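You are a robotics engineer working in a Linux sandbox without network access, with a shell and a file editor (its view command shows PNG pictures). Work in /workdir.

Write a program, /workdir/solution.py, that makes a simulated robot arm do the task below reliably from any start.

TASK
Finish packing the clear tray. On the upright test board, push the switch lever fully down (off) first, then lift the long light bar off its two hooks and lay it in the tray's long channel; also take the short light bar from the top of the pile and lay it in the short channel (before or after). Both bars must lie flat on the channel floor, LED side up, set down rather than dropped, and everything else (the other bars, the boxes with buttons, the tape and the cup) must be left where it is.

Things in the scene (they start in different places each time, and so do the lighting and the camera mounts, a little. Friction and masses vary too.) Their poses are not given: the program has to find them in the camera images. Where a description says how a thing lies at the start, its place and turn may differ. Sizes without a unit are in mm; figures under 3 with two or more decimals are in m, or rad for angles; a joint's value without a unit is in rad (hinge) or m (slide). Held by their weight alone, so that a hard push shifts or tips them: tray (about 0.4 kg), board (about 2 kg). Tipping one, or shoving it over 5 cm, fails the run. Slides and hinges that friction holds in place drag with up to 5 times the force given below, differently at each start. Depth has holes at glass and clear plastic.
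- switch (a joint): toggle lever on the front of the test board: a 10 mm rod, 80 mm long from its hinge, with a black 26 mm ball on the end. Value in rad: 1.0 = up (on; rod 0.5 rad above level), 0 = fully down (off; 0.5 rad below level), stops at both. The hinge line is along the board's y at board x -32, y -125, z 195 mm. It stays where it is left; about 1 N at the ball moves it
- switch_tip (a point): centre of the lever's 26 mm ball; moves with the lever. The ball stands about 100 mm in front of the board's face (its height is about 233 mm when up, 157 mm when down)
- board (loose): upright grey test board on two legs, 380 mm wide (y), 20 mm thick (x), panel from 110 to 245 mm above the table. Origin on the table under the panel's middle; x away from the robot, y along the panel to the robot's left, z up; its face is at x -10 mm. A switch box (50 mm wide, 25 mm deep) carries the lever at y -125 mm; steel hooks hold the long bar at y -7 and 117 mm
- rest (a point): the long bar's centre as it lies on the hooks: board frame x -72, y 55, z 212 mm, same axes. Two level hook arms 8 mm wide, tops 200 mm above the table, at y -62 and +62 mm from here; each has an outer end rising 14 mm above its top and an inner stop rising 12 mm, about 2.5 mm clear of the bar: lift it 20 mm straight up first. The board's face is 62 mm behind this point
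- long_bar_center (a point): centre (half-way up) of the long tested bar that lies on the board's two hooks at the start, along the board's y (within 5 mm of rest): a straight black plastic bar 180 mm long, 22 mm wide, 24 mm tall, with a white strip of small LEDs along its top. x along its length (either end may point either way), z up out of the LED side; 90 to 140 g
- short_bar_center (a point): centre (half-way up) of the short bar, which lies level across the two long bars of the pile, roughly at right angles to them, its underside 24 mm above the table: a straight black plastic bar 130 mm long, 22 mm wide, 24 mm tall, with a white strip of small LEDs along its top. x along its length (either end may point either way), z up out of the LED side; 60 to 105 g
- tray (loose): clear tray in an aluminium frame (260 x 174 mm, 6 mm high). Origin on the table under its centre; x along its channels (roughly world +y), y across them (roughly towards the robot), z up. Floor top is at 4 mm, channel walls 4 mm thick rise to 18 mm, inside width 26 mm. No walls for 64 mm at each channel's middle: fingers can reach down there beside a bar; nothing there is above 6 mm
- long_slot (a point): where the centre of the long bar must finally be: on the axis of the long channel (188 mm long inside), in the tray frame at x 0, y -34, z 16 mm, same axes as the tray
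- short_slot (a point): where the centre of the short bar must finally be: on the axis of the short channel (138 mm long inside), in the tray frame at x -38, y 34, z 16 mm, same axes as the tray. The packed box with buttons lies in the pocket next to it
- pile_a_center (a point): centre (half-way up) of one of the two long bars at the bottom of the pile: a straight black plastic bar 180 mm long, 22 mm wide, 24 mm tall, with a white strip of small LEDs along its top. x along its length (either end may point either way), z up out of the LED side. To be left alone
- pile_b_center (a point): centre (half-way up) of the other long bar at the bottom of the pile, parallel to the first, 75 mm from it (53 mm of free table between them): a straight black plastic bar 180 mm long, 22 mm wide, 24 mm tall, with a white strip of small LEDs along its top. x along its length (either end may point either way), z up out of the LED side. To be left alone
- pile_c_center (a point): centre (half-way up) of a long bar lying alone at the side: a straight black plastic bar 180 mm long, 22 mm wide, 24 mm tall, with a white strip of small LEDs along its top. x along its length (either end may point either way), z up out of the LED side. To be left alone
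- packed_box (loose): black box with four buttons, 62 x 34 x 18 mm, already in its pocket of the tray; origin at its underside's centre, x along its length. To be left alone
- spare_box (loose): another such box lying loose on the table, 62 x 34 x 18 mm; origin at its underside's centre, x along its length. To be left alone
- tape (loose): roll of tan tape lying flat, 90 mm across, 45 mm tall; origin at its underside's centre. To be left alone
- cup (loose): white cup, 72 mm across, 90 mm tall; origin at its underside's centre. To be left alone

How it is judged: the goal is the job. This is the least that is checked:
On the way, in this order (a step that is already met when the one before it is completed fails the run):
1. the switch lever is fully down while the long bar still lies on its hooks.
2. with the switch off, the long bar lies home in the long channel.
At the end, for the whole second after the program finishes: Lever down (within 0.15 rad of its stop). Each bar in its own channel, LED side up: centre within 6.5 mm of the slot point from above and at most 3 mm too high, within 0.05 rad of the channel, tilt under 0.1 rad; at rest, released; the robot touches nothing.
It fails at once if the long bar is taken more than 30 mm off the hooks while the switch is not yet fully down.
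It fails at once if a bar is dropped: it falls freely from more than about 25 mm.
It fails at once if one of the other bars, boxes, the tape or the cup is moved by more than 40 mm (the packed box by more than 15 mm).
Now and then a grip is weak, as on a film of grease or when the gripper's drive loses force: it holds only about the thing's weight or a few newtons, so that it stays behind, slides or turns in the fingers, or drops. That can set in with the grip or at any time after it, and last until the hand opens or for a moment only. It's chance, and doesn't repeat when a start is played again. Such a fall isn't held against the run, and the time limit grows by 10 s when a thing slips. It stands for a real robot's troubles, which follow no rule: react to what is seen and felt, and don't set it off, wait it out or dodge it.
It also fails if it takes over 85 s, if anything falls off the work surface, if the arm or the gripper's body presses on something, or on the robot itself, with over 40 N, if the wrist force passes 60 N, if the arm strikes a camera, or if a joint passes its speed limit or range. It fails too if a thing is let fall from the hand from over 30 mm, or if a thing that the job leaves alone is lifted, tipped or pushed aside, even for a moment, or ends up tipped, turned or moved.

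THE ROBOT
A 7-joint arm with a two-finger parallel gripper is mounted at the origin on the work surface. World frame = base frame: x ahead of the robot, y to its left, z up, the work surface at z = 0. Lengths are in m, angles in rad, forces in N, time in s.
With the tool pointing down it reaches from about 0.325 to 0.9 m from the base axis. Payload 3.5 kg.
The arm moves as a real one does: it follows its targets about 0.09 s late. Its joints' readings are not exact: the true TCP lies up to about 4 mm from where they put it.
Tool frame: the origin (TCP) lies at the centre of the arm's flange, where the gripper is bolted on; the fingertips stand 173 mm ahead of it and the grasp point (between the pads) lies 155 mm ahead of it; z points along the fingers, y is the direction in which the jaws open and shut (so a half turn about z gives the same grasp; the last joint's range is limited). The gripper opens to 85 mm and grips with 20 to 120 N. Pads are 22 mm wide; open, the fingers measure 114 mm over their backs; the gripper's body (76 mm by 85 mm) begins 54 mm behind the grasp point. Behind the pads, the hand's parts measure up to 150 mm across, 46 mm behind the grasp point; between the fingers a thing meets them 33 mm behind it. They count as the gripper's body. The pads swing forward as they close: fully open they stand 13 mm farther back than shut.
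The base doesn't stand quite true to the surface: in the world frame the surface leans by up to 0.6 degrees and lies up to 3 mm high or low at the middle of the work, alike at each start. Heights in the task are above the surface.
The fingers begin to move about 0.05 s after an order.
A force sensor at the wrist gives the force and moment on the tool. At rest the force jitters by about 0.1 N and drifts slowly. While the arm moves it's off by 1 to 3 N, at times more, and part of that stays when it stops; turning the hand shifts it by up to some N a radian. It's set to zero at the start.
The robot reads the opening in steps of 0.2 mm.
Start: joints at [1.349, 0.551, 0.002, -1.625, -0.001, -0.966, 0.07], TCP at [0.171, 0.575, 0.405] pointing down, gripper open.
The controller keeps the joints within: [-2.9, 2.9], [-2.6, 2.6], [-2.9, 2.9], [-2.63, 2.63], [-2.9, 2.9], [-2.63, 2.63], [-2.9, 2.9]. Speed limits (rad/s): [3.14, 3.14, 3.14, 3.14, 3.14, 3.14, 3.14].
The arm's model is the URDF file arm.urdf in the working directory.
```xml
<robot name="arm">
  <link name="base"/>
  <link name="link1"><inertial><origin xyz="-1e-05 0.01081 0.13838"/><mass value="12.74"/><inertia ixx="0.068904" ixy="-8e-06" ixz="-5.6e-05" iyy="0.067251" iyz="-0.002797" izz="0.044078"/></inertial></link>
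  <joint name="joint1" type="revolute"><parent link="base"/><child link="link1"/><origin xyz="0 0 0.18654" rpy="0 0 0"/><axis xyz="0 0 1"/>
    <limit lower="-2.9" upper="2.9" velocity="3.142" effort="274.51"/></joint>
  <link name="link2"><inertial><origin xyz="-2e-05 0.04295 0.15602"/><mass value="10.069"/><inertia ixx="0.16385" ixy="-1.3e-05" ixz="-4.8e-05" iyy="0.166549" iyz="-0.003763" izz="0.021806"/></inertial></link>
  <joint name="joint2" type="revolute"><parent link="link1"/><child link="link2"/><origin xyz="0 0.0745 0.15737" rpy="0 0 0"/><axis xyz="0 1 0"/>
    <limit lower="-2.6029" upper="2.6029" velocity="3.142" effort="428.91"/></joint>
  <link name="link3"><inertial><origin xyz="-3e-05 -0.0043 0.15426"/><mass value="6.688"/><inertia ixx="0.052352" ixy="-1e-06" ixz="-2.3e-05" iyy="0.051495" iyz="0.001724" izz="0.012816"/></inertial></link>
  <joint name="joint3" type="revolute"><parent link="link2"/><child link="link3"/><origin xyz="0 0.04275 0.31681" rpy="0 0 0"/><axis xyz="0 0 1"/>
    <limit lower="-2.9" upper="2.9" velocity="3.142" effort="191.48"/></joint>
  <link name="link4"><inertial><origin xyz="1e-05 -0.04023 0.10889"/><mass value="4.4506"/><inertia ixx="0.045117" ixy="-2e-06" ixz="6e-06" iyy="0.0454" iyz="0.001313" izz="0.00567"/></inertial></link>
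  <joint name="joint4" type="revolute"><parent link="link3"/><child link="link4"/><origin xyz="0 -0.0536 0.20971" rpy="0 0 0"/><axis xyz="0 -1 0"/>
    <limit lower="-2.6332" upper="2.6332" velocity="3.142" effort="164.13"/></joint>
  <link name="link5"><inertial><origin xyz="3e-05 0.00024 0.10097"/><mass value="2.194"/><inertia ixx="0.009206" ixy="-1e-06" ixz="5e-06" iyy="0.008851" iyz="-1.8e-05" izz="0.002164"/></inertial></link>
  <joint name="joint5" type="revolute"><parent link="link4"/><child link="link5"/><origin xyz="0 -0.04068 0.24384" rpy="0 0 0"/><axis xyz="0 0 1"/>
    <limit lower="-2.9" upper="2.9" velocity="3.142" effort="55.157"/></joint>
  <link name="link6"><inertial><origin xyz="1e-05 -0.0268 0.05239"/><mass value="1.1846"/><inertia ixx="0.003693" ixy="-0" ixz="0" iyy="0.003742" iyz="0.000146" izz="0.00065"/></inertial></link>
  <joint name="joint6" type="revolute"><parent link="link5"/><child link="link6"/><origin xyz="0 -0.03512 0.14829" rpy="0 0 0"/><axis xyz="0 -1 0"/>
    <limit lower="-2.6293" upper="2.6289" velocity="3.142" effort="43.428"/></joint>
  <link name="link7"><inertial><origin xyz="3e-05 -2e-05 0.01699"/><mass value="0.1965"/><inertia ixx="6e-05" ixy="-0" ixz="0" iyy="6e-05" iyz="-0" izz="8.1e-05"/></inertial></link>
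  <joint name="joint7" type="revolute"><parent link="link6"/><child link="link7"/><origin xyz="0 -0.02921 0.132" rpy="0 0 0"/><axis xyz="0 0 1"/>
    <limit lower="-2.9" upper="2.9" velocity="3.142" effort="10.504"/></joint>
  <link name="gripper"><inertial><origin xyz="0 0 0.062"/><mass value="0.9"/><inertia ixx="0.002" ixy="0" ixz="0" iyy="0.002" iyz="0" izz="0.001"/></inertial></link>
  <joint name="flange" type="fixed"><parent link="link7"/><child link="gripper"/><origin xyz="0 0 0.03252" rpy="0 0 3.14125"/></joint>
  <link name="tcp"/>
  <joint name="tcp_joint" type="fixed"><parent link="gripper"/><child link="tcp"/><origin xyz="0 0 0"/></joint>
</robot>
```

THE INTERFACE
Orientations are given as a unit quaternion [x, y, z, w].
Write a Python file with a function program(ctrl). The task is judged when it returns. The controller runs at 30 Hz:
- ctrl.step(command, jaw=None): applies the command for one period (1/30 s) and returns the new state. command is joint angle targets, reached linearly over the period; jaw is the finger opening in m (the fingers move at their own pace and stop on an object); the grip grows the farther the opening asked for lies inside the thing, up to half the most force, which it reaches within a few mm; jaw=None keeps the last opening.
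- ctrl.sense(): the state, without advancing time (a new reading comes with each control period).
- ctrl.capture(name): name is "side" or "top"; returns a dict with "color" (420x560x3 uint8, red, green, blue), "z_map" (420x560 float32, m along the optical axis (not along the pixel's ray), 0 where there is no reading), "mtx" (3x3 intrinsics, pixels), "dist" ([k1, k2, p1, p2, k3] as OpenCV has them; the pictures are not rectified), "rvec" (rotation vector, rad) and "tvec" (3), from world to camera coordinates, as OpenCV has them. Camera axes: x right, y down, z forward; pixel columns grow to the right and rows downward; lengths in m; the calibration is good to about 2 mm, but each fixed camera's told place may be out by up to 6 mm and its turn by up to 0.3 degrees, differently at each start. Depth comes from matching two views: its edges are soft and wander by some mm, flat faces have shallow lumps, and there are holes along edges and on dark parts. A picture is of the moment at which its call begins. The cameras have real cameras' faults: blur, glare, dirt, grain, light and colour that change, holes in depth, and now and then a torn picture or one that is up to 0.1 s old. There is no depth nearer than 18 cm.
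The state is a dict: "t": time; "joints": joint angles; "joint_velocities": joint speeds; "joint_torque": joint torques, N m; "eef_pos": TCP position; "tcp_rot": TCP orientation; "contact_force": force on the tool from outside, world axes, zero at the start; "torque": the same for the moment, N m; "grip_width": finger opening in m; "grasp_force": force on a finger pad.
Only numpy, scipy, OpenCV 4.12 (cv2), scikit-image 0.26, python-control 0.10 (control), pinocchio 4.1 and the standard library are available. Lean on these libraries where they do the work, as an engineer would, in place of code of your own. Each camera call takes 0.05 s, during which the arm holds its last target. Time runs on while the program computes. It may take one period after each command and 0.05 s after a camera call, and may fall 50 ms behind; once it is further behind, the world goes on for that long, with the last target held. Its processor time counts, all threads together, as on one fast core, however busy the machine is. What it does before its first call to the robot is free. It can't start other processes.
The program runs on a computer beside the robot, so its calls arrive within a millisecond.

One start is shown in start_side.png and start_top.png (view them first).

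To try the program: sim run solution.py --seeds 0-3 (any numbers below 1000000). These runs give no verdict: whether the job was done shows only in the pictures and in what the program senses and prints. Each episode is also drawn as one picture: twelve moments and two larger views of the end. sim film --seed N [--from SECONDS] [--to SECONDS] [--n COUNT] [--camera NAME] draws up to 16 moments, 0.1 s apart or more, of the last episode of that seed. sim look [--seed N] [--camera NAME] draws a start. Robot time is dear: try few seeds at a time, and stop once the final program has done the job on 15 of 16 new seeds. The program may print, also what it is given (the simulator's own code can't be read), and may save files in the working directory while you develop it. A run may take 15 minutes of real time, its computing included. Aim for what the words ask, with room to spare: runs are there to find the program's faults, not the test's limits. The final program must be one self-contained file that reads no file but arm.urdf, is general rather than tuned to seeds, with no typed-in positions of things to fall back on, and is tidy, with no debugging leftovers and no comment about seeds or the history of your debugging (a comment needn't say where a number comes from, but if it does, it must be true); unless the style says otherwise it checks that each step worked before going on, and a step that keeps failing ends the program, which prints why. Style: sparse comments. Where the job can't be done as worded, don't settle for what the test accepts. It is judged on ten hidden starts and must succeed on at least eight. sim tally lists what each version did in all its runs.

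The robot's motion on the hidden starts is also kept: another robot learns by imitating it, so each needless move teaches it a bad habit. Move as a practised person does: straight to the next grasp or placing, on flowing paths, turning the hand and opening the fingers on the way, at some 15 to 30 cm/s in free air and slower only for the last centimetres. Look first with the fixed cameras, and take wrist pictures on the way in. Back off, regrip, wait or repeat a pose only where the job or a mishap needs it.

View /workdir/start_side.png

View /workdir/start_top.png

```bash
cd /workdir; ls -la; sim --help; nproc; python -V; cat arm.urdf | head -5
```

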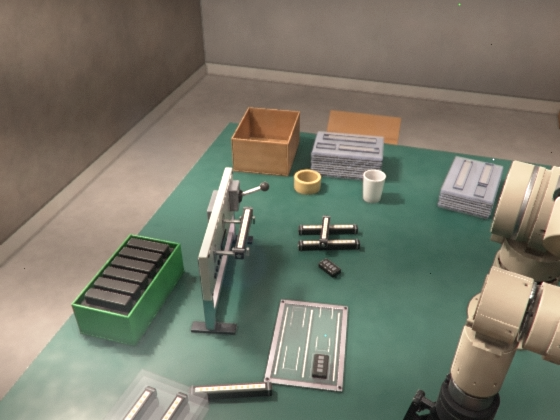

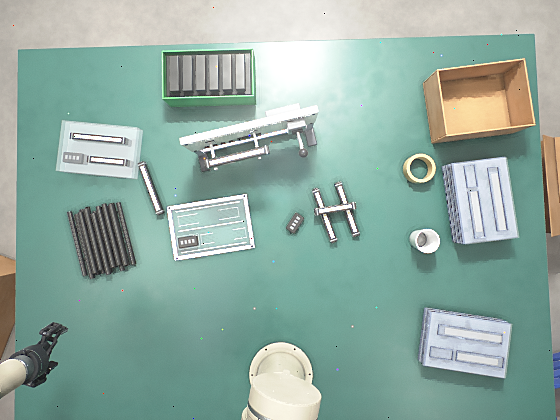

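```text
total 656
drwxr-xr-x  3 agent agent   4096 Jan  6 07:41 .
drwxr-xr-x 23 root  root    4096 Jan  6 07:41 ..
-rw-r--r--  1 agent agent   3485 Jan  1  1970 arm.urdf
drwxr-xr-x  2 agent agent   4096 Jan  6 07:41 pics
-rw-r--r--  1 agent agent 318838 Jan  1  1970 start_side.png
-rw-r--r--  1 agent agent 335294 Jan  1  1970 start_top.png
usage: sim [-h] {run,look,film,tally} ...

positional arguments:
  {run,look,film,tally}

options:
  -h, --help            show this help message and exit
4
Python 3.13.15
<robot name="arm">
  <link name="base"/>
  <link name="link1"><inertial><origin xyz="-1e-05 0.01081 0.13838"/><mass value="12.74"/><inertia ixx="0.068904" ixy="-8e-06" ixz="-5.6e-05" iyy="0.067251" iyz="-0.002797" izz="0.044078"/></inertial></link>
  <joint name="joint1" type="revolute"><parent link="base"/><child link="link1"/><origin xyz="0 0 0.18654" rpy="0 0 0"/><axis xyz="0 0 1"/>
    <limit lower="-2.9" upper="2.9" velocity="3.142" effort="274.51"/></joint>
```

```bash
cd /workdir; for c in run look film tally; do sim $c --help; done; ls pics; sim tally; pip list 2>/dev/null
```

```text
usage: sim run [-h] [--seeds SEEDS] [--film] program

positional arguments:
  program

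options:
  -h, --help     show this help message and exit
  --seeds SEEDS
  --film
usage: sim look [-h] [--seed SEED] [--camera CAMERA]

options:
  -h, --help       show this help message and exit
  --seed SEED
  --camera CAMERA
usage: sim film [-h] [--seed SEED] [--from START] [--to STOP] [--n N]
                [--camera CAMERA]

options:
  -h, --help       show this help message and exit
  --seed SEED
  --from START
  --to STOP
  --n N
  --camera CAMERA
usage: sim tally [-h] [program]

positional arguments:
  program

options:
  -h, --help  show this help message and exit
no runs yet
```

```bash
cd /workdir; mkdir -p dev data; cat > dev/grab.py <<'E'
import numpy as np, pickle, os, time
def program(ctrl):
    s=ctrl.sense()
    out={'state':s,'top':[],'side':[]}
    for i in range(4):
        for n in('top','side'):
            out[n].append(ctrl.capture(n))
    k=len(os.listdir('/workdir/data'))
    pickle.dump(out,open(f'/workdir/data/g_{time.time():.3f}.pkl','wb'))
    print(s); print({n:{k:v for k,v in out[n][0].items() if k not in('color','z_map')} for n in('top','side')})
E
sim run dev/grab.py --seeds 0-1; ls data pics
```

```text
seed 0: ran (1.7 s)
  peaks (forces smoothed over 0.04 s; joint_speed as a share of its limit): {'wrist_N': 0.16, 'joint_speed': 0.0}
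  printed:
    {'t': 0.0, 'joints': array([ 1.34886277e+00,  5.51421696e-01,  3.34648657e-03, -1.62456547e+00,
            1.18529287e-04, -9.65528785e-01,  7.03108034e-02]), 'joint_velocities': array([-0.00353391, -0.00051266, -0.00237675, -0.00047287,  0.00038022,
            0.00276042, -0.00034826]), 'joint_torque': array([-1.59786445e-01, -6.98291867e+01, -5.84998213e+00,  1.88788663e+01,
           -1.25321571e+00, -5.68680490e-02,  4.26332448e-03]), 'eef_pos': array([0.17057203, 0.57535202, 0.40449636]), 'tcp_rot': array([ 8.01592743e-01,  5.97869732e-01, -5.73772145e-04, -7.27060686e-04]), 'contact_force': array([0., 0., 0.]), 'torque': array([-0.0015593 , -0.00100861, -0.00234543]), 'grasp_force': 0.0, 'grip_width': 0.085488}
    {'top': {'mtx': array([[428.39125,   0.     , 276.79625],
           [  0.     , 428.39125, 189.97875],
           [  0.     ,   0.     ,   1.     ]]), 'dist': array([0., 0., 0., 0., 0.]), 'rvec': array([ 2.17809698, -2.19436123,  0.07077062]), 'tvec': array([-0.02169083,  0.59883057,  1.31492211])}, 'side': {'mtx': array([[537.71666667,   0.        , 285.21666667],
           [  0.        , 537.71666667, 222.56666667],
           [  0.        ,   0.        ,   1.        ]]), 'dist': array([-0.0057,  0.    ,  0.    ,  0.    ,  0.    ]), 'rvec': array([ 0.39618312, -2.68053908,  1.3540626 ]), 'tvec': array([0.55656001, 0.24043851, 1.32228279])}}
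seed 1: ran (1.7 s)
  peaks (forces smoothed over 0.04 s; joint_speed as a share of its limit): {'wrist_N': 0.16, 'joint_speed': 0.0}
  printed:
    {'t': 0.0, 'joints': array([ 1.34886937e+00,  5.51427750e-01,  3.33727302e-03, -1.62457205e+00,
            1.20395582e-04, -9.65511310e-01,  7.02977449e-02]), 'joint_velocities': array([-3.38927838e-03, -1.45359098e-04, -4.89805639e-04,  3.82740645e-04,
            5.04367202e-04,  2.00968959e-03, -6.49069457e-05]), 'joint_torque': array([-1.59164879e-01, -6.98245617e+01, -5.84775871e+00,  1.88843719e+01,
           -1.24909578e+00, -5.50917081e-02,  4.19090873e-03]), 'eef_pos': array([0.17057215, 0.57535164, 0.40449128]), 'tcp_rot': array([ 8.01589534e-01,  5.97874037e-01, -5.70868241e-04, -7.27399053e-04]), 'contact_force': array([0., 0., 0.]), 'torque': array([ 0.00231449, -0.00529545,  0.00156671]), 'grasp_force': 0.0, 'grip_width': 0.085488}
    {'top': {'mtx': array([[428.39125,   0.     , 276.79625],
           [  0.     , 428.39125, 189.97875],
           [  0.     ,   0.     ,   1.     ]]), 'dist': array([0., 0., 0., 0., 0.]), 'rvec': array([ 2.15716215, -2.20167305,  0.07644692]), 'tvec': array([1.11113568e-03, 5.95260293e-01, 1.33170363e+00])}, 'side': {'mtx': array([[537.71666667,   0.        , 285.21666667],
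           [  0.        , 537.71666667, 222.56666667],
           [  0.        ,   0.        ,   1.        ]]), 'dist': array([-0.0057,  0.    ,  0.    ,  0.    ,  0.    ]), 'rvec': array([ 0.33412527, -2.67966331,  1.33608287]), 'tvec': array([0.56605672, 0.21123839, 1.34499962])}}
2 run
data:
g_1799221369.271.pkl
g_1799221369.306.pkl

pics:
```

```bash
cd /workdir; mv data/g_*271.pkl data/s0.pkl; mv data/g_*306.pkl data/s1.pkl
sed -i "s/^    print.*//" dev/grab.py; sim run dev/grab.py --seeds 2-11 | grep -c ran; i=2; for f in $(ls data/g_*); do mv $f data/s$i.pkl; i=$((i+1)); done; ls data
cat > dev/v.py <<'E'
import pickle,cv2,numpy as np
D=[pickle.load(open(f'data/s{i}.pkl','rb')) for i in range(12)]
for n in('top','side'):
    cv2.imwrite(f'pics/all_{n}.png',np.vstack([np.hstack([D[r*3+c][n][0]['color'][:,:,::-1] for c in range(3)]) for r in range(4)]))
for d in D:
  for n in('top','side'):
    c=d[n][0];R=cv2.Rodrigues(c['rvec'])[0];print(n,np.round(-R.T@c['tvec'],3),c['mtx'][0,0],c['dist'],end=' ')
  print()
E
python dev/v.py
```

View /workdir/pics/all_top.png

View /workdir/pics/all_side.png

```text
10
s0.pkl
s1.pkl
s10.pkl
s11.pkl
s2.pkl
s3.pkl
s4.pkl
s5.pkl
s6.pkl
s7.pkl
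s8.pkl
s9.pkl
top [ 0.509 -0.029  1.352] 428.39124999999996 [0. 0. 0. 0. 0.] side [0.292 1.043 0.971] 537.7166666666667 [-0.0057  0.      0.      0.      0.    ] 
top [ 0.492 -0.018  1.373] 428.39124999999996 [0. 0. 0. 0. 0.] side [0.292 1.058 0.985] 537.7166666666667 [-0.0057  0.      0.      0.      0.    ] 
top [ 5.030e-01 -1.000e-03  1.379e+00] 428.39124999999996 [0. 0. 0. 0. 0.] side [0.288 1.061 1.007] 537.7166666666667 [-0.0057  0.      0.      0.      0.    ] 
top [ 0.516 -0.018  1.379] 428.39124999999996 [0. 0. 0. 0. 0.] side [0.272 1.067 0.972] 537.7166666666667 [-0.0057  0.      0.      0.      0.    ] 
top [ 0.502 -0.006  1.364] 428.39124999999996 [0. 0. 0. 0. 0.] side [0.275 1.054 0.991] 537.7166666666667 [-0.0057  0.      0.      0.      0.    ] 
top [ 0.493 -0.031  1.376] 428.39124999999996 [0. 0. 0. 0. 0.] side [0.307 1.03  1.   ] 537.7166666666667 [-0.0057  0.      0.      0.      0.    ] 
top [ 0.529 -0.032  1.366] 428.39124999999996 [0. 0. 0. 0. 0.] side [0.292 1.044 0.984] 537.7166666666667 [-0.0057  0.      0.      0.      0.    ] 
top [ 0.489 -0.028  1.357] 428.39124999999996 [0. 0. 0. 0. 0.] side [0.274 1.039 0.991] 537.7166666666667 [-0.0057  0.      0.      0.      0.    ] 
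top [ 0.524 -0.01   1.369] 428.39124999999996 [0. 0. 0. 0. 0.] side [0.307 1.045 1.009] 537.7166666666667 [-0.0057  0.      0.      0.      0.    ] 
top [ 0.502 -0.019  1.378] 428.39124999999996 [0. 0. 0. 0. 0.] side [0.305 1.06  0.993] 537.7166666666667 [-0.0057  0.      0.      0.      0.    ] 
top [ 0.529 -0.028  1.383] 428.39124999999996 [0. 0. 0. 0. 0.] side [0.309 1.062 1.01 ] 537.7166666666667 [-0.0057  0.      0.      0.      0.    ] 
top [ 0.499 -0.027  1.384] 428.39124999999996 [0. 0. 0. 0. 0.] side [0.299 1.041 1.013] 537.7166666666667 [-0.0057  0.      0.      0.      0.    ]
```

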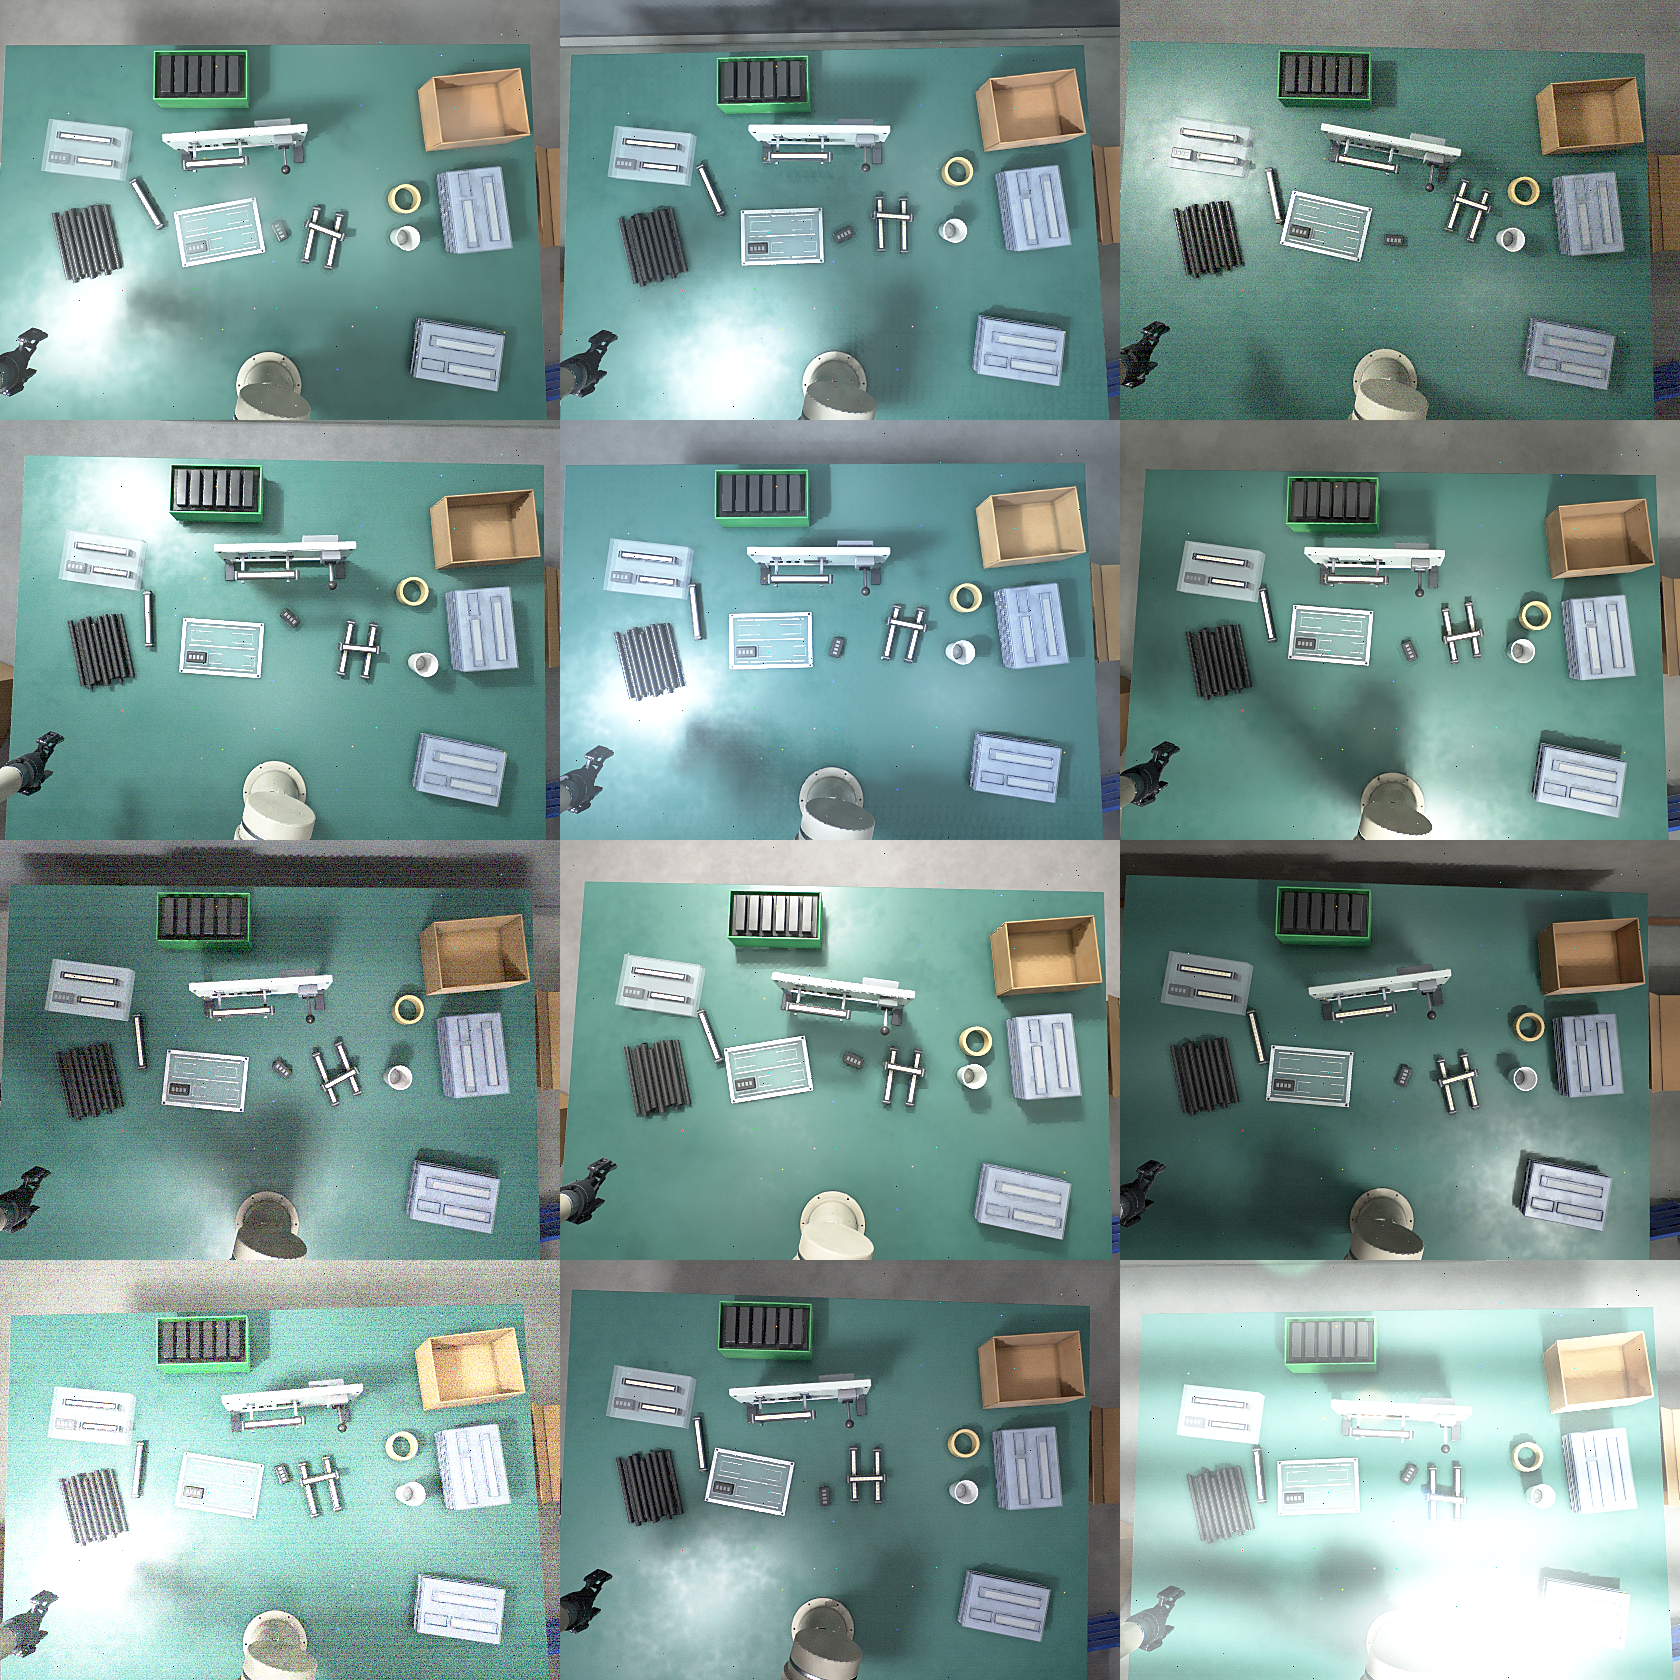

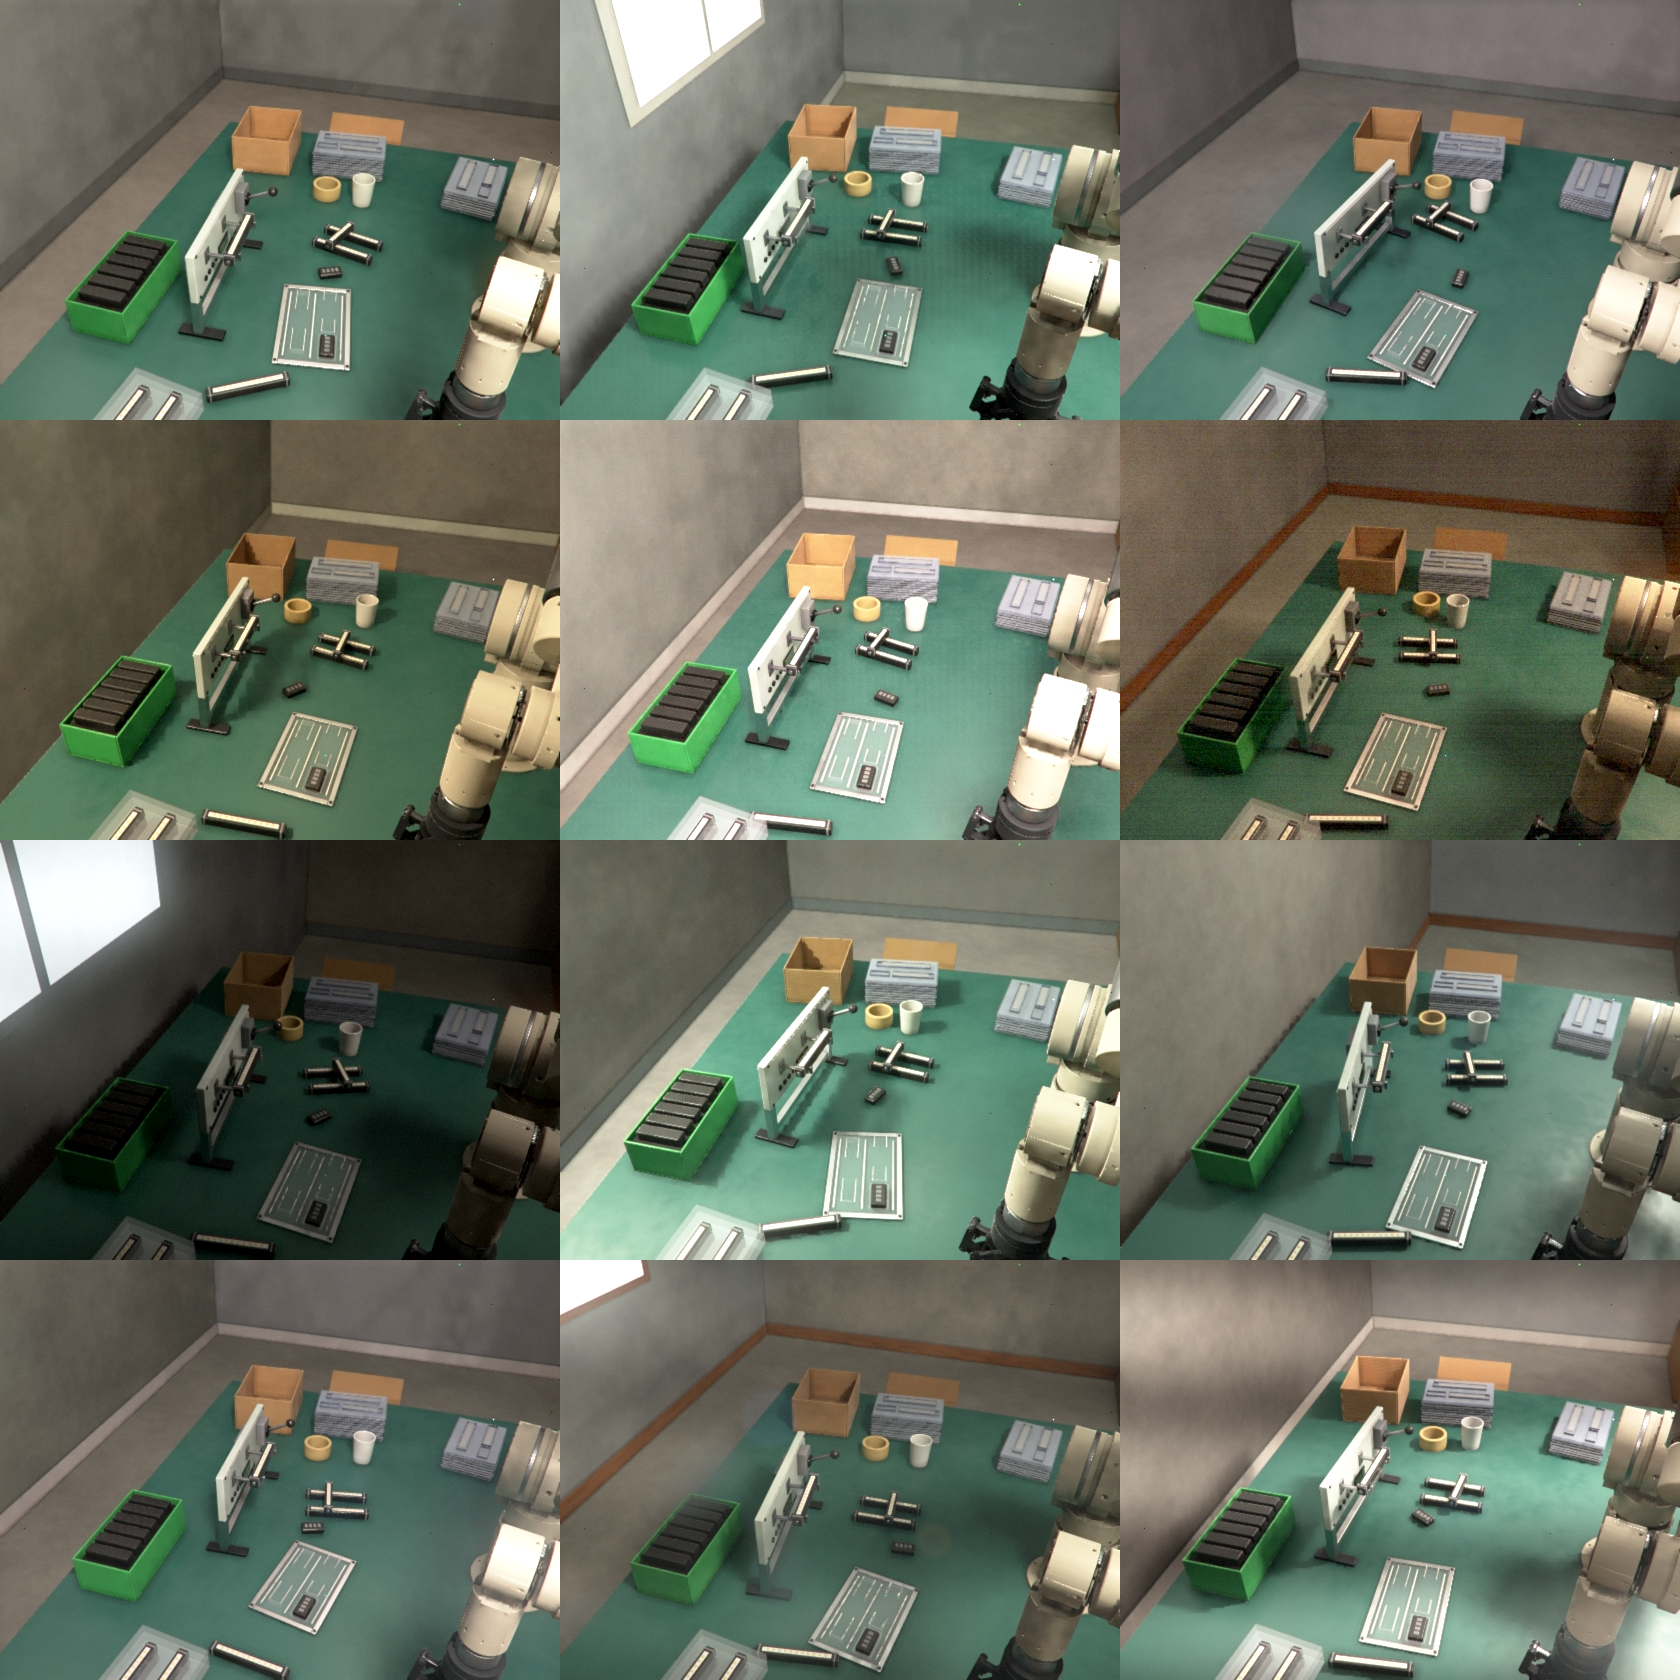

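```bash
cd /workdir; cat > dev/v2.py <<'E'
import pickle,cv2,numpy as np,sys
def cloud(c):
    R=cv2.Rodrigues(c['rvec'])[0];K=c['mtx'];v,u=np.mgrid[:420,:560]
    z=c['z_map'];P=np.dstack([(u-K[0,2])/K[0,0]*z,(v-K[1,2])/K[1,1]*z,z])
    return (P-c['tvec'])@R,z>0
i=int(sys.argv[1]);d=pickle.load(open(f'data/s{i}.pkl','rb'))
rows=[]
for n,(x,y) in(('top',(150,105)),('side',(160,160))):
    c=d[n][0];P,ok=cloud(c)
    h=cv2.applyColorMap((np.sqrt(np.clip((P[...,2]+.015)/.28,0,1))*255).astype(np.uint8),cv2.COLORMAP_TURBO);h[~ok]=0
    col=np.mean([k['color'] for k in d[n]],0).astype(np.uint8)[:,:,::-1]
    H=175 if n=='top' else 225
    rows.append(np.hstack([cv2.resize(a[y:y+H,x:x+230],None,fx=4,fy=4,interpolation=cv2.INTER_CUBIC if a is col else cv2.INTER_NEAREST) for a in(col,h)]))
cv2.imwrite('pics/z.png',np.vstack(rows))
E
python dev/v2.py 1
```

View /workdir/pics/z.png

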